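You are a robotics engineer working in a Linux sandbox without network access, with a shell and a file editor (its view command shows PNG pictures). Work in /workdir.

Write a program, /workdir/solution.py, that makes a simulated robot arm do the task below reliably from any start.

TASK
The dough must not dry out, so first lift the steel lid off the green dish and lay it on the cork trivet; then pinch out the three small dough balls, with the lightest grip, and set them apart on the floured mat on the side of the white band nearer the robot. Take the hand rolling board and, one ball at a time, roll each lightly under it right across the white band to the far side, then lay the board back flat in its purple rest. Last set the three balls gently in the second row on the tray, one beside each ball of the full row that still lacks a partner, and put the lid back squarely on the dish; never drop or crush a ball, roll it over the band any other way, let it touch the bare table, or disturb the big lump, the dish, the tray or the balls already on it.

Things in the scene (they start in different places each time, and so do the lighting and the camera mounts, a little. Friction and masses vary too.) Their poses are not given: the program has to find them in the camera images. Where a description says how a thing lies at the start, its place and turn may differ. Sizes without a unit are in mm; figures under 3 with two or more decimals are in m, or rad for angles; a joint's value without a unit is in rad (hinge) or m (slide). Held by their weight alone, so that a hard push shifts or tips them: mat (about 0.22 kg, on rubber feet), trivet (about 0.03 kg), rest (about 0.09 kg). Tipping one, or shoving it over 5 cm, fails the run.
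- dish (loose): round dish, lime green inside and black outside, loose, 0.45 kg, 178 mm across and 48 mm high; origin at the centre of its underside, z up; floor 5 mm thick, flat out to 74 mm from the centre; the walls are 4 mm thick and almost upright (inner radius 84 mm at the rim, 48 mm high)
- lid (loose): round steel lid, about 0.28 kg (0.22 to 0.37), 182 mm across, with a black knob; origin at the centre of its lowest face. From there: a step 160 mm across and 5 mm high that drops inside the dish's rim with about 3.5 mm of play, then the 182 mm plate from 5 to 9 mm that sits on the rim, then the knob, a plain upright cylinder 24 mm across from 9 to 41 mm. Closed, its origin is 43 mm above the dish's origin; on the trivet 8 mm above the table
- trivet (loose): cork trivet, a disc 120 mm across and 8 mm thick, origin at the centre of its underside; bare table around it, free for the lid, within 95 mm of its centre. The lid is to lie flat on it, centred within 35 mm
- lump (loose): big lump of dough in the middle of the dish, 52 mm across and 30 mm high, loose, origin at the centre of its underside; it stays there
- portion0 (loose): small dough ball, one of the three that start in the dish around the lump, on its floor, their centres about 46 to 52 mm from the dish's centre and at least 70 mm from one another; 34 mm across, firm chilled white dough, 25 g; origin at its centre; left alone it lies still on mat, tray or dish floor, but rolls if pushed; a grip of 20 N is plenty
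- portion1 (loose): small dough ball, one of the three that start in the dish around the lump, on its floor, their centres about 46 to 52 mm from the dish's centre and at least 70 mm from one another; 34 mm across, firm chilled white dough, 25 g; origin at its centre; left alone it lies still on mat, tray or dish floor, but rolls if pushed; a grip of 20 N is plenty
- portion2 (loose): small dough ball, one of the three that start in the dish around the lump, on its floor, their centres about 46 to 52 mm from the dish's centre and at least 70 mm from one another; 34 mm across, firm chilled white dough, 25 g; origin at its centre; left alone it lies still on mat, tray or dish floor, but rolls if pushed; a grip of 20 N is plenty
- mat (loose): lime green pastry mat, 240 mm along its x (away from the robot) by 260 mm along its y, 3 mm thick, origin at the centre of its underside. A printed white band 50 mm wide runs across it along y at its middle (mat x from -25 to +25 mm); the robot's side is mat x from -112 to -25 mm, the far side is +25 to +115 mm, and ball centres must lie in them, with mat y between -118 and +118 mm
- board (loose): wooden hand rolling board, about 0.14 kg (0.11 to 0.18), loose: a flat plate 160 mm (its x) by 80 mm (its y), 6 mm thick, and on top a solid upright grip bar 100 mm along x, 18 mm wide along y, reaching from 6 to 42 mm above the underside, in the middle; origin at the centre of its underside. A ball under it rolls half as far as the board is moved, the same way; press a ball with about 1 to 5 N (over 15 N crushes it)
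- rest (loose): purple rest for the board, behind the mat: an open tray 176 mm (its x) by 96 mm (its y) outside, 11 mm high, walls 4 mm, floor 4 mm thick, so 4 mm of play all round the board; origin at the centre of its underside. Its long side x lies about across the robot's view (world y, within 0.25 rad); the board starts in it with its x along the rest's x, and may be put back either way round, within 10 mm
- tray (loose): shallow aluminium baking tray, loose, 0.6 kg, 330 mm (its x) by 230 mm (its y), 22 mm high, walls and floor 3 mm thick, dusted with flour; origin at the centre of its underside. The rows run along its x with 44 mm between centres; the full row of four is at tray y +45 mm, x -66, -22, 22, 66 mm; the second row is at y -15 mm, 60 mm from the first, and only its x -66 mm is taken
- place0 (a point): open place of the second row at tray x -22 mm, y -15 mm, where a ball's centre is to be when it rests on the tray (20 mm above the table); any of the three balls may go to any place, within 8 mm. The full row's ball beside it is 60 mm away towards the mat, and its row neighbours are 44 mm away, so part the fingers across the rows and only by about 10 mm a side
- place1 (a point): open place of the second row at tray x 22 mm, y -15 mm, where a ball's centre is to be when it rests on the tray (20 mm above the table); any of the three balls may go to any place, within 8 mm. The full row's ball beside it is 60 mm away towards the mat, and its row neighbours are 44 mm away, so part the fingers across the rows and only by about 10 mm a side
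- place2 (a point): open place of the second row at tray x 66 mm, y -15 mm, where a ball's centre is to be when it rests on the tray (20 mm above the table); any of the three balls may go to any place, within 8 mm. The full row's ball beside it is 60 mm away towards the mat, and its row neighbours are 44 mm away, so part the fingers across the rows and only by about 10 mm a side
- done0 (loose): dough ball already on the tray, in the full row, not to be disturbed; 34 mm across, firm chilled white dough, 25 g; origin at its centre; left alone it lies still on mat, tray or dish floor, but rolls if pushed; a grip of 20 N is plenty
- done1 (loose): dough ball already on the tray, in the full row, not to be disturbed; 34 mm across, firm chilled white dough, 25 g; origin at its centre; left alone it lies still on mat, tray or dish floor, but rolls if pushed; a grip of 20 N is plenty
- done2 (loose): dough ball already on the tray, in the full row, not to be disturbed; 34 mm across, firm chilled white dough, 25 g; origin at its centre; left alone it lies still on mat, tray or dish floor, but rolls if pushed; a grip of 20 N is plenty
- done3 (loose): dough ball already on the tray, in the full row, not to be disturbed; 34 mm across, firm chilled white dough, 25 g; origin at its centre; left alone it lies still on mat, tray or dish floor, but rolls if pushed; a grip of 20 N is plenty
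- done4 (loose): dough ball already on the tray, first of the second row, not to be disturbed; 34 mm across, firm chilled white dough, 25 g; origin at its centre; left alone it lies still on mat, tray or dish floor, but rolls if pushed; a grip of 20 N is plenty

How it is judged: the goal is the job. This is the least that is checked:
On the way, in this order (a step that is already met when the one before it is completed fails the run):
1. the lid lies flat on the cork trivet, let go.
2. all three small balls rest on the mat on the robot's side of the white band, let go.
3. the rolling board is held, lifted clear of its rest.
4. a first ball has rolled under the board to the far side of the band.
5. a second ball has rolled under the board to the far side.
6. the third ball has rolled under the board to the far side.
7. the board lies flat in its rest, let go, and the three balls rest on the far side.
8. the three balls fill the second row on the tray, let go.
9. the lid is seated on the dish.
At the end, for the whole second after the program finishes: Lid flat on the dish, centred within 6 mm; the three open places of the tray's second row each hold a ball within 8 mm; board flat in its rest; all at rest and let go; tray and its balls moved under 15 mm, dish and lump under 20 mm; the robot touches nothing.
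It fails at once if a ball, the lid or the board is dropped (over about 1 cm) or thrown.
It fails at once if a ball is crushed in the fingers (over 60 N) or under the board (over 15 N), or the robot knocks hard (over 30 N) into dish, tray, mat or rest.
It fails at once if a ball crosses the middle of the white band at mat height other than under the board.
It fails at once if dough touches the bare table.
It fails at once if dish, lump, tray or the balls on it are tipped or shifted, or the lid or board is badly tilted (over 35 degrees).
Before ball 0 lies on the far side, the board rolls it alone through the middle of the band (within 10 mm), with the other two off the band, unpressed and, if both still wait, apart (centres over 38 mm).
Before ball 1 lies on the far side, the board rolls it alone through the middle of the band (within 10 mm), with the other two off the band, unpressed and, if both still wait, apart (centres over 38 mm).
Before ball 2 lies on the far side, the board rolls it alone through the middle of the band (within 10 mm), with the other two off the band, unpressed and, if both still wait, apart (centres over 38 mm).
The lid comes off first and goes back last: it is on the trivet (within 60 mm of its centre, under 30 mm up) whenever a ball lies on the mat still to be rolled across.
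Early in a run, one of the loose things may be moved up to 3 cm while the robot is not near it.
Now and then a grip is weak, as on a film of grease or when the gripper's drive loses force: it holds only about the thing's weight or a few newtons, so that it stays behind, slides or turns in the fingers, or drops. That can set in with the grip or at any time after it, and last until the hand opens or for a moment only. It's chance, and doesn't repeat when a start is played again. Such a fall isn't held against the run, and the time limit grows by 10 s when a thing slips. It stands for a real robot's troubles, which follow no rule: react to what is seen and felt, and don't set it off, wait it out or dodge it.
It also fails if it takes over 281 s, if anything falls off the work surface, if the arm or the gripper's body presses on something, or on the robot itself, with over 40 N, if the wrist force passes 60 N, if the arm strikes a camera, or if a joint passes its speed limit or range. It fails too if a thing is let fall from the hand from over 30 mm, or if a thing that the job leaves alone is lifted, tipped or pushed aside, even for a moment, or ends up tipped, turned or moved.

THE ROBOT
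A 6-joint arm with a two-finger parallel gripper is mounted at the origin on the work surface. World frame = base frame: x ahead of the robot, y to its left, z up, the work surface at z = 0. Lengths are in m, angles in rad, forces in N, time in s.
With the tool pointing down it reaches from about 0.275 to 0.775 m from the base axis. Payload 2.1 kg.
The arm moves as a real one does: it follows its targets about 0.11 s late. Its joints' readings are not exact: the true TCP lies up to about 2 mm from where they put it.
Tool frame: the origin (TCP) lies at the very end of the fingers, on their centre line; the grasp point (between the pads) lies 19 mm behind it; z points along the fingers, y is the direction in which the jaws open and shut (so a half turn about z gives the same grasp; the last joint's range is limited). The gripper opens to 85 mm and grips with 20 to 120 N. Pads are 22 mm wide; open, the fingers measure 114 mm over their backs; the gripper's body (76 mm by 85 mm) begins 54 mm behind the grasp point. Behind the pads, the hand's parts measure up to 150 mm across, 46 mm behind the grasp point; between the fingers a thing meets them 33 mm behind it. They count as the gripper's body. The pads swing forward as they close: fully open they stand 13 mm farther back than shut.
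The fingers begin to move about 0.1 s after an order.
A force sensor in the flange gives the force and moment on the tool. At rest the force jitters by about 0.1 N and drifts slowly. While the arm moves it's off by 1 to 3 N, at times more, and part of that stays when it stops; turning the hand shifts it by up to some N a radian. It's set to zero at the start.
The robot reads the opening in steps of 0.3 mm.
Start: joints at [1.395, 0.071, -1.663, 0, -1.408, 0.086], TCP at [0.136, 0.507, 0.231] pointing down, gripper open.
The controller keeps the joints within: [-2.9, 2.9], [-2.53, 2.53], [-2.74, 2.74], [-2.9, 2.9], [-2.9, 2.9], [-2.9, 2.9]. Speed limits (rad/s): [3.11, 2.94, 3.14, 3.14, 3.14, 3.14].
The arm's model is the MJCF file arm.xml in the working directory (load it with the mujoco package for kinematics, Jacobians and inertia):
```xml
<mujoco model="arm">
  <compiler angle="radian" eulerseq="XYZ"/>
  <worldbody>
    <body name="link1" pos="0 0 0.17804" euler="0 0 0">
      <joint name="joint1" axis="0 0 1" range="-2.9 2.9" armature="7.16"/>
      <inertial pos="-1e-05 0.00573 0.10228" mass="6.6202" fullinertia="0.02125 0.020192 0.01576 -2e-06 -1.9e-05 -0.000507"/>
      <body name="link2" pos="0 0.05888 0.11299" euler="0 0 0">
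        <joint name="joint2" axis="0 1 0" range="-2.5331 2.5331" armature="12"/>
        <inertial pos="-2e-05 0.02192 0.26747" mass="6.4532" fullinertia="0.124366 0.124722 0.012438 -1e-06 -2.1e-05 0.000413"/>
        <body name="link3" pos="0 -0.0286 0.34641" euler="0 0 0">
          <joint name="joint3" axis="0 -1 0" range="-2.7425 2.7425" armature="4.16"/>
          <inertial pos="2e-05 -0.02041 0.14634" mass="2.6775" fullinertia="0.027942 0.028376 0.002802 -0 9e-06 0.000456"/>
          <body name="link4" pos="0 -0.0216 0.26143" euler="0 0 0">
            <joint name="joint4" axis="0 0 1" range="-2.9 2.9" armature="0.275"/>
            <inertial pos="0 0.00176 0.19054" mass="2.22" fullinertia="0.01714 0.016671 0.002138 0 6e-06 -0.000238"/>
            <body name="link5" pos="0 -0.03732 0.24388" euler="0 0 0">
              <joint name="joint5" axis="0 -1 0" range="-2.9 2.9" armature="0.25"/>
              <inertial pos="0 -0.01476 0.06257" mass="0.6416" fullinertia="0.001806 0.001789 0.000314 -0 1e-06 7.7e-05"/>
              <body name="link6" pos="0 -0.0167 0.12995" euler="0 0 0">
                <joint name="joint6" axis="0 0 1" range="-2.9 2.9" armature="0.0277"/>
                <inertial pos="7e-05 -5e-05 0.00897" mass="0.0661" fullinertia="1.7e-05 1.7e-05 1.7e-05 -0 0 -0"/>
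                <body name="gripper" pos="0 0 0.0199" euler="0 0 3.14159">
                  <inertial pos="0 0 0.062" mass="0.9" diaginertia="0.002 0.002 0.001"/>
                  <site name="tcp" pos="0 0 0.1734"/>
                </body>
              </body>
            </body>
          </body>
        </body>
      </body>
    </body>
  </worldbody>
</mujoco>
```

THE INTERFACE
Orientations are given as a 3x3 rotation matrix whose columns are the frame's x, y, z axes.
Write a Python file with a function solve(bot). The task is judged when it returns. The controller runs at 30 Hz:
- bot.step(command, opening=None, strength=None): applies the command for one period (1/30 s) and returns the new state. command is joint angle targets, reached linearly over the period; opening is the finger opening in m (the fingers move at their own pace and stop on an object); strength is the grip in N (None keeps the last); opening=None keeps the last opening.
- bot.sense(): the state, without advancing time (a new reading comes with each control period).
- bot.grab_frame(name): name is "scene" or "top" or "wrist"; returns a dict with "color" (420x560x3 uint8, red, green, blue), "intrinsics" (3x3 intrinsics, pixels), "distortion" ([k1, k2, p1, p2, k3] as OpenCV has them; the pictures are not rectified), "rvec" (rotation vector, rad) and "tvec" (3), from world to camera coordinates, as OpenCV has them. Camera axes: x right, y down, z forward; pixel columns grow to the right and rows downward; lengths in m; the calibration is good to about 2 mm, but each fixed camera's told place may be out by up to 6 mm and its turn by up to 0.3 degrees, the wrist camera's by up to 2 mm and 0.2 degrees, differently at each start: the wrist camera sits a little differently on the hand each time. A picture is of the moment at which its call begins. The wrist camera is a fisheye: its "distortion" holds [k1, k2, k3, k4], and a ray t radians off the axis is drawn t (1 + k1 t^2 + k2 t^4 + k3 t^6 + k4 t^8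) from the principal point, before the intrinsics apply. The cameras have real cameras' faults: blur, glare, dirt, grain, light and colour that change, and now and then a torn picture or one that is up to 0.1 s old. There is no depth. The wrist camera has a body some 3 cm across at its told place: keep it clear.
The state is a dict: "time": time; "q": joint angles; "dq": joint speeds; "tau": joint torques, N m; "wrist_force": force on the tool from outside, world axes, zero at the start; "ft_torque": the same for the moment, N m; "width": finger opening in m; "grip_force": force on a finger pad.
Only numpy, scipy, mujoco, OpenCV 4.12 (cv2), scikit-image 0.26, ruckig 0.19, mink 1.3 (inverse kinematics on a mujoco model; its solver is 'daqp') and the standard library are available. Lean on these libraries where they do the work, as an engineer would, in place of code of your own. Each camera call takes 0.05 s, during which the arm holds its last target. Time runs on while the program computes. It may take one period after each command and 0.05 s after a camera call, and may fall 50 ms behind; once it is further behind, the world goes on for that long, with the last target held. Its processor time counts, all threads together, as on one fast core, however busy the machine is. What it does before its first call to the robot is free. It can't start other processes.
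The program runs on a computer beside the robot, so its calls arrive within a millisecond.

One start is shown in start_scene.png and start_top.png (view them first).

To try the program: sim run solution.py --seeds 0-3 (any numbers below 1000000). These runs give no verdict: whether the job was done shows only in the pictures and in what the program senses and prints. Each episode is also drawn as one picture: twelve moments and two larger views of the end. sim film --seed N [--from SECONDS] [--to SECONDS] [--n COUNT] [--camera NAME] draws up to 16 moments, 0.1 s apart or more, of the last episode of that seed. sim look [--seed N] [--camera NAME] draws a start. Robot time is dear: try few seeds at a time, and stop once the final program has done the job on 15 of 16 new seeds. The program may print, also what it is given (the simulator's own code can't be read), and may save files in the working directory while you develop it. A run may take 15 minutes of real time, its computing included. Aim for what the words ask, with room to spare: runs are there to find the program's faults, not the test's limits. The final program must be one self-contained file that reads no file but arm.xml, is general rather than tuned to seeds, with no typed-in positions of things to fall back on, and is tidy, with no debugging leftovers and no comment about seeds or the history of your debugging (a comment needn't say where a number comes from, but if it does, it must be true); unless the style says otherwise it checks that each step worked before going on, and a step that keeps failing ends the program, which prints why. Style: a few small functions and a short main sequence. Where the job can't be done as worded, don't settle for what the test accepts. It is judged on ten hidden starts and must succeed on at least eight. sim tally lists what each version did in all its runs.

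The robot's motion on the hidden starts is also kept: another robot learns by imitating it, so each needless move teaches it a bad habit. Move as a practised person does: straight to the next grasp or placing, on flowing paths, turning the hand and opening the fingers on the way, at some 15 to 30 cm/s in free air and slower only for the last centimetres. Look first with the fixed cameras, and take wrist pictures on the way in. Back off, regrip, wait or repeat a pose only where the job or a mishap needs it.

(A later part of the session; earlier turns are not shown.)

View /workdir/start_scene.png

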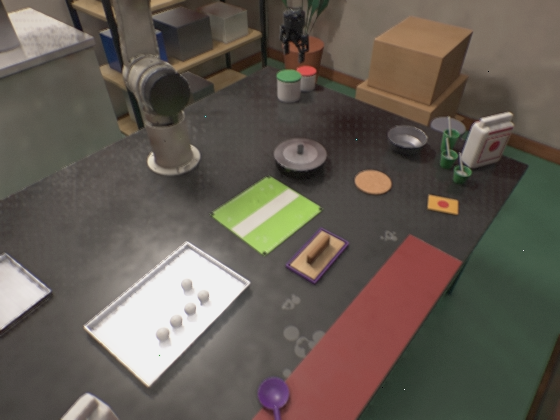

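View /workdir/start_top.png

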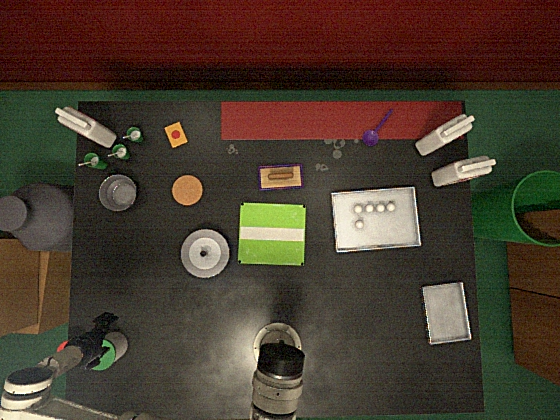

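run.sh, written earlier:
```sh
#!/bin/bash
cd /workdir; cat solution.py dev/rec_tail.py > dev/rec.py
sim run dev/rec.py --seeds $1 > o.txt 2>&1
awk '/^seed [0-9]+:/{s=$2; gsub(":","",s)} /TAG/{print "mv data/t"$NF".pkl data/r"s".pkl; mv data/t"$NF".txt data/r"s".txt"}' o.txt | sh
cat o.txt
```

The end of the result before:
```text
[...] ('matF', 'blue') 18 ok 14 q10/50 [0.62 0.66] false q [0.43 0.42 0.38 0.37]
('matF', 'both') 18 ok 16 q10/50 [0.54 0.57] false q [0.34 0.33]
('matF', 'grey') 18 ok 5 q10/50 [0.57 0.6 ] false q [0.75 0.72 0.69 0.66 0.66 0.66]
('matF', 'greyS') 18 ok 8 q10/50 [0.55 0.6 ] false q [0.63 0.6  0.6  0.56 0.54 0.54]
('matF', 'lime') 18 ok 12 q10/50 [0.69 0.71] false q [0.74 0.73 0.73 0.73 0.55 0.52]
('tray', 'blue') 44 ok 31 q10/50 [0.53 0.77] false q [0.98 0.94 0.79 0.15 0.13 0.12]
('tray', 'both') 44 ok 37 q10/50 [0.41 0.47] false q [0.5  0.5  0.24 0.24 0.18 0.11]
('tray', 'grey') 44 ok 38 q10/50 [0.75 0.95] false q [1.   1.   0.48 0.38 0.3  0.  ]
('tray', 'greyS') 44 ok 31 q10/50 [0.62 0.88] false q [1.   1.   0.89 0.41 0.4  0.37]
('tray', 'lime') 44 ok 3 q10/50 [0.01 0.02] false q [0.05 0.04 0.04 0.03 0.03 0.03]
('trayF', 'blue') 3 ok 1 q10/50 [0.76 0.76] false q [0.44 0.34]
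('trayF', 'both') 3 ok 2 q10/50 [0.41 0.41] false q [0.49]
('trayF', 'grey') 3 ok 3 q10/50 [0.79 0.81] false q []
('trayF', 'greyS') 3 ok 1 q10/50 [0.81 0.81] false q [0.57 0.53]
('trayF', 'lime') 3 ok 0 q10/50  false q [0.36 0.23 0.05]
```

```bash
cd /workdir; sed -i "s/res.setdefault((k2,k),\[\]).append((abs(p.xy-xy),q))/res.setdefault((k2,k),[]).append((abs(p.xy-xy),q))\n                if k=='blue' and k2 in('dish','mat','tray') and abs(p.xy-xy)>.006: print(r,kind,round(t,2),np.round((p.xy-xy)*1e3,1),round(q,2),'d',round(abs(v.xy-xy),2),np.round(seen_from(v.hand,xy)*1e3))/" dev/t7.py; OMP_NUM_THREADS=1 python dev/t7.py 1 8 9 10 11 | grep -v "^("
```

```text
1 dish 6.09 (-19.8+5.6j) 0.13 d 0.22 (-65+150j)
1 mat 44.36 (-17.1+10.9j) 0.17 d 0.17 (58-186j)
1 mat 44.36 (-22-24j) 0.21 d 0.19 (-16-178j)
1 mat 44.36 (-25+3.9j) 0.24 d 0.23 (-91-171j)
1 tray 62.56 (-15.4+28.2j) 0.01 d 0.12 (-40-14j)
8 dish 7.08 (32.9+34.2j) 0.39 d 0.16 (-59+64j)
8 mat 47.23 (12-22.3j) 0.18 d 0.16 (-59+59j)
8 mat 46.1 (-27.4+25.8j) 0.28 d 0.24 (-30+194j)
8 mat 46.82 (-29.3+23.5j) 0.38 d 0.22 (-29+176j)
8 mat 46.1 (-14.6-7.8j) 0.34 d 0.23 (46+207j)
8 mat 46.82 (-29+30.7j) 0.48 d 0.21 (47+193j)
8 tray 52.22 (-13.2-4.9j) 0.12 d 0.08 -0j
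8 tray 58.73 (-15.4-6.9j) 0.15 d 0.08 -0j
8 tray 65.58 (-18.7-8.8j) 0.13 d 0.08 -0j
9 dish 9.18 (32.1-7.8j) 0.04 d 0.13 (-39+26j)
9 dish 18.13 (4.6+3.9j) 0.49 d 0.21 (253+99j)
9 mat 56.35 (-25.9-33.6j) 0.31 d 0.14 (46-148j)
9 mat 56.35 (-34-14.6j) 0.34 d 0.17 (-28-151j)
9 mat 57.28 (-7.2+15.3j) 0.25 d 0.13 (-24-94j)
9 mat 56.35 (-10.2-0.1j) 0.26 d 0.23 (-102-159j)
9 mat 56.9 (-6.8+5.9j) 0.4 d 0.23 (-100-158j)
9 mat 70.73 (37.1-0.6j) 0.29 d 0.2 (-36+145j)
9 tray 68.62 (-27.2-34.4j) 0.79 d 0.08 (-0+0j)
10 dish 10.46 (1.4-6.4j) 0.94 d 0.13 (161-120j)
10 dish 17.86 (2.2-10.5j) 0.4 d 0.23 (283+99j)
10 mat 45.76 (-12-4.7j) 0.35 d 0.21 (-12-205j)
10 mat 45.76 (31.6+17.6j) 0.28 d 0.24 (-83-189j)
10 mat 47.38 (-29.2+13.8j) 0.27 d 0.2 (-36+149j)
10 tray 55.88 (-1.4+6.5j) 0.98 d 0.23 (-59-194j)
10 tray 62.42 (-1+6.9j) 0.94 d 0.24 (-82-193j)
10 tray 58.17 (-34.3+14j) 0.0 d 0.08 -0j
11 dish 13.89 (-18.7+28.3j) 0.32 d 0.21 (13+179j)
11 dish 19.77 (-34+25.3j) 0.62 d 0.19 (240+86j)
11 mat 23.62 (10.6+9.1j) 0.5 d 0.13 (-37+27j)
11 mat 26.71 (7.4+0.8j) 1.0 d 0.09 (165+17j)
11 mat 27.09 (7.8+1.7j) 1.0 d 0.19 (181+150j)
11 mat 48.69 (-11.3-6.7j) 0.3 d 0.22 (-4+190j)
11 mat 49.34 (-18.3-12.5j) 0.35 d 0.21 (-4+181j)
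11 mat 48.69 (-22.7+29.8j) 0.25 d 0.19 (68+173j)
11 mat 49.34 (24.7-24.6j) 0.3 d 0.18 (67+164j)
11 mat 48.69 (-20.3+28j) 0.28 d 0.18 (141+156j)
11 mat 49.34 (-30.5+31.4j) 0.51 d 0.17 (140+147j)
11 tray 54.61 (9.6-24j) 0.0 d 0.08 (-0-0j)
11 tray 59.08 (15.5-29j) 0.0 d 0.12 (-38+11j)
11 tray 61.29 (6.9-33.1j) 0.0 d 0.08 (-0-0j)
11 tray 66.59 (15.1-35.1j) 0.0 d 0.12 (-36+9j)
11 tray 68.56 (10.2-26.6j) 0.0 d 0.08 (-0-0j)
```

```bash
cd /workdir; cat > dev/t8.py <<'E'
from lib import *
for r in sys.argv[1:]:
    V,st=load(r); B=holds(st,.0324); Bd=holds(st,.0169)
    for k,(_,e) in enumerate(B[:3]):
        out=[]
        for t,n,v in V:
            if n!='wrist' or not e[0]<t<Bd[0][0][0]+4+5*k or abs(v.xy-e[1])>.22: continue
            g=Pose(e[1],0,.02); p,_=search(BALL_ON_GREEN,[v],g,.015,0,.0015); p,q=refine(BALL_ON_GREEN,v,p,.003)
            if q>.65: out.append(f'{t:.1f}:{(p.xy-e[1])*1e3:.1f}(d{abs(v.xy-e[1]):.2f})')
        print(r,k,f'{e[1]*1e3:.0f}',*out)
E
python dev/t8.py 8 9 10 11; grep GRASP data/r11.txt; python dev/plot.py 11 12-27
```

View /workdir/p.png

```text
8 0 400+179j 11.7:-1.8-1.0j(d0.08) 12.4:-1.0-0.0j(d0.10) 15.6:-0.3-0.1j(d0.09) 17.2:0.9-0.5j(d0.01) 18.0:0.3+0.1j(d0.05) 18.4:-1.2-0.0j(d0.13) 20.9:-0.2+0.2j(d0.08) 21.2:1.5+0.2j(d0.06) 22.9:3.1+0.6j(d0.12) 23.9:4.5+2.9j(d0.09) 24.3:2.6+4.0j(d0.22) 26.8:0.3+1.6j(d0.21)
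8 1 402+103j 17.2:0.2-3.1j(d0.08) 18.0:-0.9-0.9j(d0.13) 18.4:-2.9-0.7j(d0.21) 20.9:-1.4+0.1j(d0.15) 21.2:0.2-0.9j(d0.08) 22.9:1.7-1.4j(d0.07) 23.9:1.6+0.9j(d0.08)
8 2 403+29j 22.9:-0.9-0.5j(d0.08) 23.9:-1.6+1.6j(d0.13) 27.2:-2.5+0.4j(d0.17) 32.6:-3.1+1.6j(d0.13)
9 0 375+111j 11.7:1.6-1.4j(d0.08) 13.3:0.4-2.2j(d0.19) 16.5:1.6-1.0j(d0.09) 18.1:2.1-1.6j(d0.06) 19.1:1.2-1.3j(d0.10) 19.7:-0.6-2.1j(d0.20) 22.5:-0.4-0.2j(d0.12) 22.9:1.1-1.0j(d0.13)
9 1 378+35j 18.1:-0.1-1.0j(d0.08) 22.5:-1.9+0.1j(d0.14) 24.6:0.0-0.7j(d0.13) 28.2:-0.4+1.4j(d0.18) 28.6:-1.3-1.0j(d0.09)
9 2 382-40j 25.9:-1.2+1.3j(d0.21) 28.2:-1.2+1.5j(d0.16) 28.6:-1.3-0.1j(d0.12) 33.8:-0.2+0.1j(d0.13) 34.9:-1.4+0.2j(d0.12) 35.3:-1.4+1.8j(d0.19)
10 0 390+42j 12.3:-1.0-1.6j(d0.08) 13.0:-0.9-0.7j(d0.09) 16.2:-1.4+1.0j(d0.08) 17.9:-0.7-0.4j(d0.06) 18.9:-1.7+0.6j(d0.11) 19.3:-2.1+2.1j(d0.19) 21.9:-0.5+3.1j(d0.11) 22.3:-0.4+1.5j(d0.13) 24.0:1.0+0.8j(d0.19)
10 1 387-32j 17.9:-2.6-0.2j(d0.08) 21.9:-1.7+3.5j(d0.15) 24.0:-0.7+0.6j(d0.13) 28.0:3.1+3.6j(d0.19)
10 2 387-106j 24.0:-1.0+1.3j(d0.08) 28.0:1.9+4.0j(d0.18) 28.3:-0.5+3.2j(d0.13) 33.6:-0.4+2.9j(d0.13)
11 0 417+34j 13.9:-0.6-0.5j(d0.08) 14.8:-1.3-1.7j(d0.11) 18.1:1.2-0.8j(d0.09) 19.8:2.1-1.7j(d0.04) 20.7:2.0-1.2j(d0.07) 24.0:3.7-1.0j(d0.04) 25.7:4.7-0.9j(d0.08) 26.7:7.6+0.7j(d0.09) 27.1:7.7+1.8j(d0.19) 29.5:2.9-1.1j(d0.19)
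11 1 415-42j 19.8:-0.1-1.6j(d0.08) 20.7:0.6-0.1j(d0.14) 24.0:1.8+0.8j(d0.09) 25.7:2.6-0.3j(d0.04) 26.7:4.4+1.4j(d0.07) 27.1:4.7+2.7j(d0.19)
11 2 413-115j 26.7:1.4+1.6j(d0.11) 27.1:1.8+2.5j(d0.22) 29.9:-1.6-0.2j(d0.18) 35.2:-2.5+0.9j(d0.13)
    3.08 GRASP lid w 23.0 yaw 1.31
   10.89 GRASP ball w 32.4 yaw 0.05
   16.44 GRASP ball w 32.4 yaw 1.20
   22.36 GRASP ball w 32.4 yaw 2.20
   28.34 GRASP board w 16.9 yaw 1.73
   50.91 GRASP ball w 32.4 yaw 1.68
   57.36 GRASP ball w 32.4 yaw 1.63
   64.44 GRASP ball w 32.4 yaw 1.63
   72.84 GRASP lid w 23.0 yaw 1.63
```

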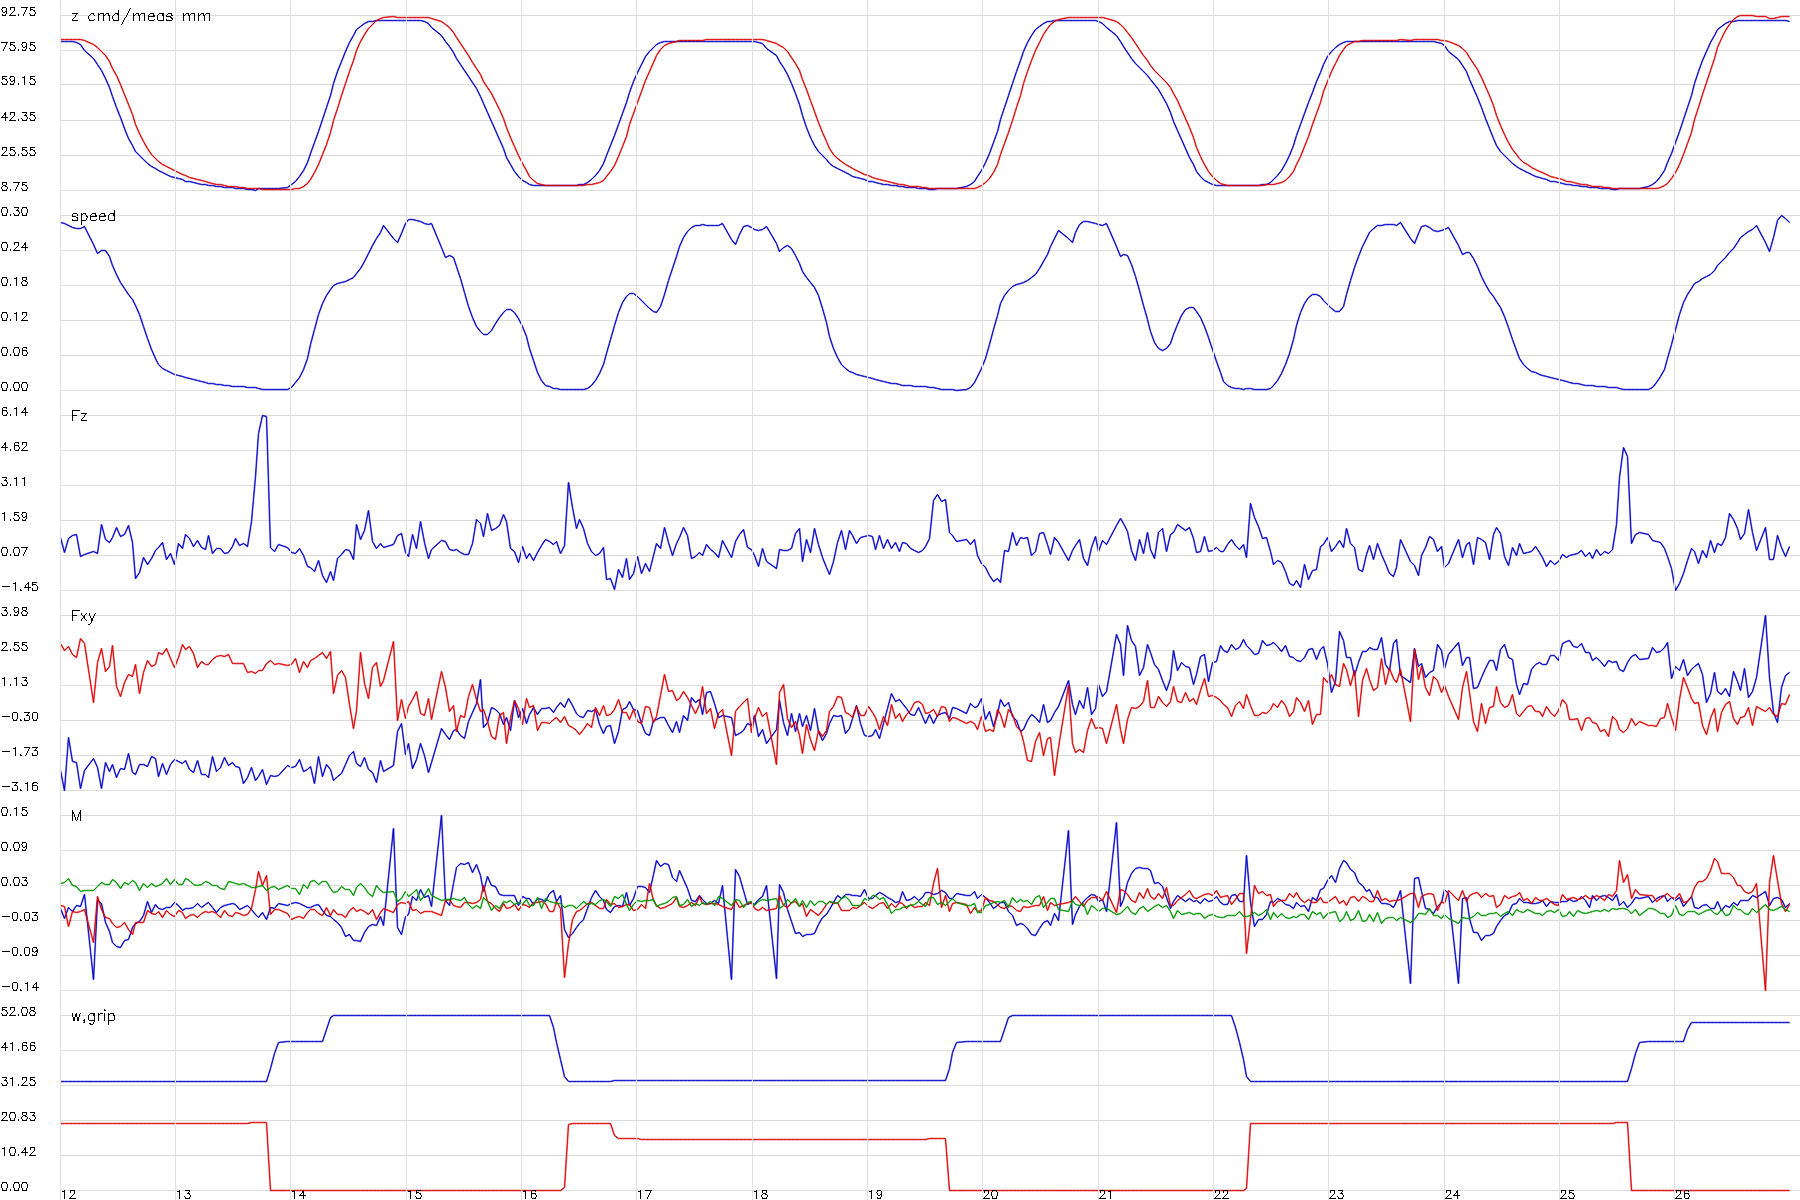

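```bash
cd /workdir; cat > dev/ed.py <<'E'
class Ed:
    def __init__(s,p='solution.py'): s.p=p; s.s=open(p).read()
    def rep(s,a,b):
        assert s.s.count(a)==1,(s.s.count(a),a); s.s=s.s.replace(a,b)
    def between(s,a,b,new):
        i=s.s.index(a); j=s.s.index(b,i) if b else len(s.s); s.s=s.s[:i]+new+s.s[j:]
    def save(s): open(s.p,'w').write(s.s)
E
python - <<'E'
import sys; sys.path.insert(0,'dev'); from ed import Ed
e=Ed()
e.rep('BAR = Grip(0.018, 0.050, 70, 0.011)','BAR = Grip(0.018, 0.050, 60, 0.011)')
e.between('class Thing:','    def seen_at(','''class Thing:
    """A thing's outline and where it is believed to be."""

    def __init__(self, name, shape, pose, grip=None):
        self.name, self.shape, self.grip = name, shape, grip
        self.sightings = []
        self.put(pose)

    def put(self, pose, astray=False):
        """A thing `astray` has fallen or slid, and may be tilted or at an unknown height."""
        self.pose = self.latest = pose
        self.astray, self.seen = astray, False

    def spot(self, view, guess, reach, free_z=False):
        """The pose near `guess` in this one picture, and the share of the outline found there."""
        cell = max(abs(self.shape[0].points).max() / 30, 0.0015)
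        fits = []
        for level in (0.0, -0.012, 0.012) if free_z else (0.0,):
            pose, _ = search(self.shape, [view], guess, reach, 0.1, cell, [level])
            fits.append(refine(self.shape, view, pose, 2 * cell, free_z))
            if fits[-1][1] > CLEAR:
                break
        return max(fits, key=lambda fit: fit[1])

    def look(self, view):
        """Update from a wrist picture. True if it agrees with the one before, as a torn one would not."""
        if abs(view.xy - self.pose.xy) > 0.3:
            return False
        pose, share = self.spot(view, self.pose, 0.032 if self.grip is PINCH else 0.04, self.astray)
        if share < FAINT:
            return False
        agreed, self.latest = abs(pose.xy - self.latest.xy) < 0.005, pose
        if agreed or share > CLEAR:
            self.pose, self.seen = pose, True
            if abs(view.xy - pose.xy) < 0.15:
                self.sightings.append((view.hand.yaw, pose.xy))
        return agreed

''')
e.rep('TRIES = 4\n','TRIES = 4\nFAINT, CLEAR = 0.45, 0.7  # shares of an outline that count as a doubtful and as a sure sighting\n')
e.rep('Thing("dish", [DISH],','Thing("dish", DISH,'); e.rep('Thing("rest", [REST],','Thing("rest", REST,'); e.rep('Thing(name, [shape],','Thing(name, shape,')
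e.rep('Thing("ball", [BALL_ON_GREEN, BALL_ON_GREY], pose','Thing("ball", BALL_ON_GREEN, pose')
e.between('    def find_ball_again','\n\n# ---------------------------------------------------------------- motion','''    def find_ball_again(self, ball, views):
        def allowed(xy):
            apart = [abs(xy - other) > radius + 0.012 for other, radius in self.dough_around(ball)]
            return np.all([abs(xy) > 0.27, abs(xy) < 0.78, abs(xy - self.lid.pose.xy) > 0.03, *apart], 0)

        guess = ball.pose._replace(z=BALL_ON_MAT)
        found = [(*search(shape, views, guess, 0.35, 0, 0.003, allowed=allowed), shape)
                 for shape in (BALL_ON_GREEN, BALL_ON_GREY)]
        ball.pose = max(found, key=lambda each: each[1])[0]
        mat, tray = self.on_mat(ball), seen_from(self.tray.pose, ball.pose.xy)
        on_mat, on_tray = inside(mat, 0.12, 0.13), inside(tray, 0.165, 0.115)
        green = self.in_dish(ball) or inside(mat, 0.11, 0.12) and abs(mat.real) > 0.025
        ball.shape = BALL_ON_GREEN if green else BALL_ON_GREY
        ball.put(ball.pose._replace(z=BALL_IN_DISH if self.in_dish(ball) else BALL_R + 0.003 * (on_mat or on_tray)))

    def find_again(self, thing, views):
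        """Search widely for a thing that was dropped or is not where it was thought to be."""
        if thing in self.balls:
            return self.find_ball_again(thing, views)
        guess, levels = thing.pose._replace(z=0), (0.004, 0.024, 0.044) if thing.grip else (0.0,)
        swing = np.pi / 2 if thing is self.board else 0.2
        thing.put(search(thing.shape, views, guess, 0.2, swing, 0.005, levels)[0], astray=bool(thing.grip))
        thing.look(views[-1])
        for owner, seat, play, z in ((self.lid, self.dish, 0.006, LID_ON_DISH),
                                     (self.lid, self.trivet, 0.045, LID_ON_TRIVET),
                                     (self.board, self.rest, 0.006, BOARD_IN_REST)):
            if thing is owner and abs(thing.pose.xy - seat.pose.xy) < play and abs(thing.pose.z - z) < 0.007:
                thing.put(thing.pose._replace(z=z))
''')
e.rep('''        found = [(*search(shape, views, guess, 0.35, 0, 0.003, allowed=allowed), shape)
                 for shape in (BALL_ON_GREEN, BALL_ON_GREY)]''','''        found = [search(shape, views, guess, 0.35, 0, 0.003, allowed=allowed) for shape in (BALL_ON_GREEN, BALL_ON_GREY)]''')
e.rep('''# ---------------------------------------------------------------- outlines''','''def inside(xy, half_length, half_width):
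    return abs(xy.real) < half_length and abs(xy.imag) < half_width


def yaw_range(*places):
    """The hand yaws that the last joint can reach at all these places."""
    headings = np.angle(places) + 0.1
    return headings.max() - 2.72, headings.min() + 2.72


def nearest_yaw(yaw, near, *places):
    """Of the equal grasps a half turn apart, the reachable one nearest to `near`."""
    low, high = yaw_range(*places)
    options = yaw + np.pi * np.arange(-4, 5)
    return min(options[(options > low) & (options < high)], key=lambda option: abs(option - near))


# ---------------------------------------------------------------- outlines''')
e.rep('''        hand = self.hand()
        self.end =''','''        self.mount = world_to_camera(bot.grab_frame("wrist")) @ self.tcp()
        hand = flat_pose(self.tcp())
        self.end =''')
e.between('    def hand(self):','    def load(','''    def tcp(self):
        self.measured.update(self.state["q"])
        return self.measured.get_transform_frame_to_world("tcp", "site").as_matrix()

''')
e.between('    def nearest_yaw(self','    def push(','')
e.rep('thing.put(self.load(self.hand()))','thing.put(self.load(flat_pose(self.tcp())))')
e.rep('''        return View(self.bot.grab_frame(camera), camera == "wrist", self.hand())''','''        frame = self.bot.grab_frame(camera)
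        if camera != "wrist":
            return View(frame)
        # An old picture comes with its own old camera pose, so the hand's pose is taken from that.
        return View(frame, flat_pose(np.linalg.inv(world_to_camera(frame)) @ self.mount), self.state["width"])''')
e.rep('''class Stroke:''','''def world_to_camera(frame):
    return np.r_[np.c_[cv2.Rodrigues(np.array(frame["rvec"], float))[0], np.ravel(frame["tvec"])], [[0, 0, 0, 1]]]


def flat_pose(matrix):
    return Pose(complex(*matrix[:2, 3]), np.arctan2(matrix[1, 0], matrix[0, 0]), matrix[2, 3])


class Stroke:''')
e.rep("    arm.opening, arm.strength = 0.0, grip.strength\n","    arm.opening, arm.strength = 0.0, PINCH.strength\n")
e.rep("    arm.held = thing\n","    arm.held, arm.strength = thing, grip.strength\n")
e.between('def check_hold','def attempt(','''def check_hold(arm, view):
    """Measure how the lid or board sits in the hand, and mark it astray if it has slid or tilted."""
    thing, hand, guess = arm.held, view.hand, arm.load(view.hand)
    pose, share = thing.spot(view, guess, 0.012, free_z=True)
    if share > FAINT and abs(pose.z - guess.z) > 0.007:
        thing.astray = True
    elif not thing.astray:
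        pose, share = thing.spot(view, guess, 0.012)
    if share > FAINT:
        arm.offset = Pose(seen_from(hand, pose.xy), pose.yaw - hand.yaw, pose.z - hand.z)


def carry(arm, aim, hover, subject=None, also=()):
    """Bring the thing held to aim(), its origin at height `hover`. The `subject` has to be seen."""
    def aim_hand():
        xy, yaw = aim()
        return xy - arm.offset.xy * turn(yaw), yaw

    def watch(view):
        if arm.held.grip is not PINCH:
            check_hold(arm, view)
        for thing in also:
            thing.look(view)
        return subject is None or subject.look(view)

    approach(arm, aim_hand, hover - arm.offset.z, watch, subject)


def touch_down(arm, z, firm, haste=4.5):
    """Lower the thing held, ever slower, until it touches near height z or is stopped by `firm` N.

    Gives how far above z it stopped, and the force reading from just before.
    """
    floor, speed, tare = z - arm.offset.z, 0.0, np.mean(arm.forces)
    while arm.goal.z > floor - 0.012:
        above = max(arm.goal.z - floor - 0.001, 0)
        speed = min(speed + 0.6 * PERIOD, 0.005 + haste * above + 50 * above ** 2)
        arm.end[2] -= speed * PERIOD
        arm.tick()
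        before = np.mean(list(arm.forces)[:4])
        if arm.forces[-1] - tare > firm or above < 0.002 and arm.forces[-1] - before > 1.2:
            arm.end[2] += speed * LAG
            return arm.tcp()[2, 3] - floor, before
    raise Mishap(f"the {arm.held.name} touched nothing when lowered")


def seat(arm, aim, z, rim):
    """Lower the lid or board into `rim`. If it catches, look again, or edge away from where it is felt."""
    nudge = 0j
    for _ in range(TRIES):
        force, moment = np.array(arm.state["wrist_force"]), np.array(arm.state["ft_torque"])
        if touch_down(arm, z, firm=12 if arm.held.astray else 6, haste=2.2)[0] < 0.002:
            return
        arm.tick()
        force, moment = arm.state["wrist_force"] - force, arm.state["ft_torque"] - moment
        side = turn(np.angle(1j * complex(*moment[:2]) - FLANGE * complex(*force[:2])))
        arm.until(arm.push(z=0.005).end)
        view = arm.snap()
        check_hold(arm, view)
        rim.seen = False
        rim.look(view)
        nudge = 0j if rim.seen else nudge - 0.002 * side
        xy, yaw = aim()
        arm.until(arm.steer(xy + nudge - arm.offset.xy * turn(yaw), yaw).end + LAG)
    raise Mishap(f"the {arm.held.name} will not go into the {rim.name}")


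def release(arm, z, clear, top):
    """Let go of the thing, which now rests at height z, start up, and give a picture of it."""
    thing, arm.held = arm.held, None
    thing.put(arm.load(arm.goal)._replace(z=z))
    arm.opening = thing.grip.width + (0.010 if thing.grip is PINCH else 0.024)
    deadline = arm.clock + 1.0
    while arm.clock < deadline and arm.state["width"] < thing.grip.width + 0.005:
        arm.tick()
    arm.rise(clear, top)
    return arm.snap()


def confirm(arm, view, thing):
    """Check that the thing lies where it was left; if the wrist picture fails, ask the other cameras."""
    pose, share = thing.spot(view, thing.pose, 0.012)
    if share > FAINT:
        thing.put(pose)
    elif all(thing.spot(arm.snap(camera), thing.pose, 0.018)[1] < FAINT for camera in ("top", "scene", "wrist")):
        raise Mishap(f"the {thing.name} is not where it was left", thing)


def require(condition, otherwise):
    if not condition:
        raise Mishap(otherwise)


def pinch(arm, table, ball, yaw):
    """Grasp a ball, turned no further from `yaw` than the fingers need to clear what is around it."""
    def aim():
        xy, dish = ball.pose.xy, table.dish.pose.xy
        if table.in_dish(ball):
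            xy = dish + turn(np.angle(xy - dish)) * min(abs(xy - dish), 0.056)
        swings = np.linspace(-np.pi / 2, np.pi / 2, 61)
        corners = xy + turn(yaw + swings)[:, None] * fingers
        room = [abs(corners - other) - radius for other, radius in table.dough_around(ball)]
        room.append(0.083 - abs(corners - dish) if table.in_dish(ball) else abs(corners - dish) - DISH_R)
        best = swings[(np.minimum(np.min(room, (0, 2)), 0.012) - 0.002 * abs(swings)).argmax()]
        return xy, nearest_yaw(yaw + best, aimed[-1], xy)

    def steady_aim():
        xy, new = aim()
        aimed.append(new)
        return xy, new

    aimed = [yaw]
    fingers = np.add.outer([-0.012, 0, 0.012], [-0.040j, -0.026j, 0.026j, 0.040j]).ravel()
    others = [other for other in table.balls if other is not ball and table.in_dish(other)]
    beside_dish = abs(ball.pose.xy - table.dish.pose.xy) < 0.13
    grasp(arm, ball, steady_aim, 0.064 if beside_dish else 0.052, [table.dish, *others])
    arm.rise(*((0.058, 0.080) if beside_dish else (0.035, 0.070)))


def lift_lid(arm, table, also):
    lid = table.lid
    yaw = np.clip(arm.goal.yaw, *yaw_range(lid.pose.xy, table.dish.pose.xy, table.trivet.pose.xy))
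    grasp(arm, lid, lambda: (lid.pose.xy, yaw), lid.pose.z + 0.058, also)
    arm.rise(0.068, 0.092)


# ---------------------------------------------------------------- the job

def uncover(arm, table):
    lid, dish, trivet = table.lid, table.dish, table.trivet

    def aim():
        away = trivet.pose.xy - dish.pose.xy
        crowding = np.clip(LID_R + DISH_R + 0.012 - abs(away), 0, 0.02)
        return trivet.pose.xy + crowding * turn(np.angle(away)), arm.goal.yaw

    if not arm.held:
        untouched = not lid.sightings
        lift_lid(arm, table, [trivet])
        if untouched:
            dish.put(lid.pose._replace(z=0))
        trivet.look(arm.snap())
    carry(arm, aim, 0.056, also=[trivet, dish])
    touch_down(arm, LID_ON_TRIVET, firm=10)
    view = release(arm, LID_ON_TRIVET, 0.055, 0.095)
    confirm(arm, view, lid)
    require(abs(lid.pose.xy - trivet.pose.xy) < 0.03, "the lid lies off the trivet")


def ball_to_mat(arm, table, ball, lane):
    def aim():
        xy = within(table.mat.pose, -RUN_UP + 1j * lane)
        return xy, np.clip(arm.goal.yaw, *yaw_range(xy))

    if not arm.held:
        pinch(arm, table, ball, arm.goal.yaw)
    carry(arm, aim, 0.062, table.mat, [table.dish])
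    touch_down(arm, BALL_ON_MAT, firm=4)
    ball.shape = BALL_ON_GREEN
    confirm(arm, release(arm, BALL_ON_MAT, 0.042, 0.090), ball)
    require(abs(ball.pose.xy - aim()[0]) < 0.009, "the ball lies off its place on the mat")


def roll(arm, table, ball):
    """The board travels twice as far as the ball, so the ball starts as far ahead as it ends behind."""
    mat, board = table.mat, table.board

    def way():
        return (RUN_UP - table.on_mat(ball).real) * turn(mat.pose.yaw)

    def aim():
        xy = ball.pose.xy - way() / 2
        return xy, nearest_yaw(mat.pose.yaw - arm.offset.yaw, mat.pose.yaw, xy)

    carry(arm, aim, 0.056, also=table.unchecked())
    if not board.astray:
        gap, tare = touch_down(arm, BALL_ON_MAT + BALL_R, firm=4)
        board.astray = abs(gap) > 0.003
    if not board.astray:
        stroke, level = arm.push(2 * way(), speed=0.085), arm.goal.z
        ball.put(ball.pose._replace(xy=ball.pose.xy + way()))
        while arm.clock < stroke.end:
            arm.end[2] = max(arm.end[2] + 0.0006 * (arm.forces[-1] - tare - PRESS) * PERIOD, level - 0.004)
            arm.tick()
        board.astray = arm.goal.z < level - 0.003
    arm.rise(0.054, 0.074)


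def roll_balls(arm, table):
    """A board that has shifted in the fingers goes back to its rest, to be taken afresh."""
    board, rest = table.board, table.rest

    def in_rest():
        return not board.astray and inside(seen_from(rest.pose, board.pose.xy), 0.005, 0.005)

    def aim():
        return rest.pose.xy, nearest_yaw(rest.pose.yaw - arm.offset.yaw, home, rest.pose.xy)

    if not arm.held and (table.waiting() or not in_rest()):
        heading = np.clip(arm.goal.yaw, -1, 1)
        grasp(arm, board, lambda: (board.pose.xy, nearest_yaw(board.pose.yaw, heading, board.pose.xy)), 0.060, [rest])
        arm.rise(0.028, 0.076)
        rest.look(arm.snap())
    if arm.held:
        home = arm.goal.yaw
        for ball in sorted(table.waiting(), key=lambda ball: home * table.on_mat(ball).imag):
            if not board.astray:
                roll(arm, table, ball)
        carry(arm, aim, 0.035, also=table.unchecked())
        seat(arm, aim, BOARD_IN_REST, rest)
        view = release(arm, BOARD_IN_REST, 0.050, 0.090)
        rest.look(view)
        confirm(arm, view, board)
        require(in_rest(), "the board lies on the wall of its rest")
        for ball in table.unchecked():
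            confirm(arm, view, ball)
    require(not table.waiting(), "a ball has yet to cross the band")


def ball_to_tray(arm, table, ball, place):
    def aim():
        places = [*within(table.tray.pose, PLACES), *(each.pose.xy for each in table.balls)]
        return within(table.tray.pose, place), nearest_yaw(table.tray.pose.yaw, arm.goal.yaw, *places)

    if not arm.held:
        pinch(arm, table, ball, aim()[1])
    carry(arm, aim, 0.064, table.tray)
    touch_down(arm, BALL_ON_TRAY, firm=4)
    ball.shape = BALL_ON_GREY
    confirm(arm, release(arm, BALL_ON_TRAY, 0.042, 0.085), ball)
    require(abs(ball.pose.xy - aim()[0]) < 0.006, "the ball lies off its place on the tray")


def cover(arm, table):
    def aim():
        return table.dish.seen_at(arm.goal.yaw), arm.goal.yaw

    if not arm.held:
        lift_lid(arm, table, [table.dish])
    carry(arm, aim, 0.064, also=[table.dish])
    seat(arm, aim, LID_ON_DISH, table.dish)
    confirm(arm, release(arm, LID_ON_DISH, 0.095, 0.125), table.lid)
    require(abs(table.lid.pose.xy - aim()[0]) < 0.0055, "the lid lies off the middle of the dish")


''')
e.rep('''    def find_ball_again(self''','''    def waiting(self):
        return [ball for ball in self.balls if self.on_mat(ball).real < 0.035]

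    def unchecked(self):
        """The balls that were rolled and have not been seen since."""
        return [ball for ball in self.balls if ball not in self.waiting() and not ball.seen]

    def find_ball_again(self''')
e.rep("            if mishap:\n","            if mishap and (mishap.lost or arm.held):\n")
e.save()
t=Ed('dev/rec_tail.py')
t.rep("p = s0(self, view, guess, reach, free_z); q, sh = last[0]","p = s0(self, view, guess, reach, free_z); q, sh = p")
t.rep("hyaw {view.hand.yaw:.2f}","hyaw {view.hand.yaw if view.hand else 9:.2f}"); t.rep("'' if p else 'NONE'","'' if sh > FAINT else 'NONE'")
t.between("    c0 = confirm","    m0 =",'''    c0 = confirm
    def cf(arm, view, thing):
        p = thing.pose
        try: c0(arm, view, thing)
        finally: print(f"  {_now[0]:6.2f} CONFIRM {thing.name} {abs(thing.pose.xy-p.xy)*1e3:.1f}")
    g['confirm'] = cf
''')
t.rep("r.log[0][2]","r.log[1][2]")
t.save()
E
cat > dev/t9.py <<'E'
from lib import *
for r in sys.argv[1:]:
    V,st=load(r); B=holds(st,.0324); L=holds(st,.023)
    truth=np.array([g[1] for g,_ in B[:3]]); t0=L[0][1][0]
    near={n:min((x for x in V if x[1]==n),key=lambda x:abs(x[0]-t0-.2))[2] for n in('top','scene','wrist')}
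    T_=Table.__new__(Table); out=[]
    for combo in (('top','scene'),('top','scene','wrist'),('scene',),('top',)):
        T_.balls=[]; T_.dish=Thing('d',DISH,Pose(L[0][0][1],0,0)); T_.find_balls([near[c] for c in combo])
        out.append([int(abs(truth-b.pose.xy).min()*1e3) for b in T_.balls])
    print(r,out)
E
python dev/t9.py 1 8 9 10 11;  time dev/run.sh 2-5
```

```text
1 [[10, 9, 9], [7, 7, 9], [10, 7, 9], [10, 9, 9]]
8 [[5, 4, 4], [0, 5, 4], [6, 5, 4], [4, 4, 4]]
9 [[1, 32, 6], [4, 36, 9], [23, 11, 29], [10, 8, 7]]
10 [[6, 6, 4], [10, 6, 4], [12, 16, 14], [3, 0, 3]]
11 [[8, 10, 12], [8, 5, 13], [10, 9, 18], [9, 8, 10]]
seed 2: ran (72.53 s, 0.38 s of it while the program computed)
  peaks (forces smoothed over 0.04 s; joint_speed as a share of its limit): {'wrist_N': 6.23, 'joint_speed': 0.61}
  printed:
    Done.
    TAG 81376
seed 3: ran (71.06 s, 0.33 s of it while the program computed)
  peaks (forces smoothed over 0.04 s; joint_speed as a share of its limit): {'wrist_N': 7.3, 'joint_speed': 0.6}
  printed:
    Done.
    TAG 08809
seed 4: ran (77.68 s, 0.33 s of it while the program computed)
  peaks (forces smoothed over 0.04 s; joint_speed as a share of its limit): {'wrist_N': 6.27, 'joint_speed': 0.64}
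  printed:
    roll_balls: a ball has yet to cross the band [t=41.1]
    Done.
    TAG 87852
seed 5: stopped at 89.78 s: the force at the wrist passed 60 N (89.78 s, 0.35 s of it while the program computed)
  peaks (forces smoothed over 0.04 s; joint_speed as a share of its limit): {'wrist_N': 61.03, 'joint_speed': 0.78}
  printed:
    Traceback (most recent call last):
      File "/workdir/dev/rec.py", line 848, in solve
        try: _solve(r)
             ~~~~~~^^^
      File "/workdir/dev/rec.py", line 823, in solve
        attempt(ball_to_tray, arm, table, ball, place)
        ~~~~~~~^^^^^^^^^^^^^^^^^^^^^^^^^^^^^^^^^^^^^^^
      File "/workdir/dev/rec.py", line 799, in attempt
        arm.stop(ticks=5)
        ~~~~~~~~^^^^^^^^^
      File "/workdir/dev/rec.py", line 488, in stop
        self.tick(pace)
        ~~~~~~~~~^^^^^^
      File "/workdir/dev/rec.py", line 857, in tick
        try: return t0(self, *a, **k)
                    ~~^^^^^^^^^^^^^^^
      File "/workdir/dev/rec.py", line 475, in tick
        self.state = self.bot.step(self.planned.q, self.opening, self.strength)
                     ~~~~~~~~~~~~~^^^^^^^^^^^^^^^^^^^^^^^^^^^^^^^^^^^^^^^^^^^^^
      File "/workdir/dev/rec.py", line 839, in step
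        s.last = s.bot.step(q, o, f); s.st.append((np.array(q), s.last, o, f)); return s.last
                 ~~~~~~~~~~^^^^^^^^^
    Over: ended
    
    During handling of the above exception, another exception occurred:
    
    Traceback (most recent call last):
      File "/workdir/dev/rec.py", line 851, in solve
        _pk.dump((r.log, r.st), open(f'data/t{tag}.pkl', 'wb')); open(f'data/t{tag}.txt', 'w').write('\n'.join(_lines)); _b.print('TAG', tag)
        ~~~~~~~~^^^^^^^^^^^^^^^^^^^^^^^^^^^^^^^^^^^^^^^^^^^^^^^
    OSError: [Errno 27] File too large
    roll_balls: the ball is not where it was left [t=41.0]
    roll_balls: a ball has yet to cross the band [t=52.4]
    ball_to_tray: the wrist camera does not show the ball [t=66.6]
    ball_to_tray: the fingers met something on the way down to the ball [t=76.5]
    ball_to_tray: the wrist camera does not show the ball [t=87.0]
    ball_to_tray: the fingers met something on the way down to the ball [t=89.7]
seed 2 drawn, picture: /workdir/pics/film_26_2.png
seed 3 drawn, picture: /workdir/pics/film_26_3.png
seed 4 drawn, picture: /workdir/pics/film_26_4.png
seed 5 drawn, picture: /workdir/pics/film_26_5.png
4 run
sh: line 4: syntax error near unexpected token `)'
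sh: line 4: `mv data/ttag).pkl data/r5.pkl; mv data/ttag).txt data/r5.txt'

real	3m28.809s
user	0m0.070s
sys	0m0.028s
```

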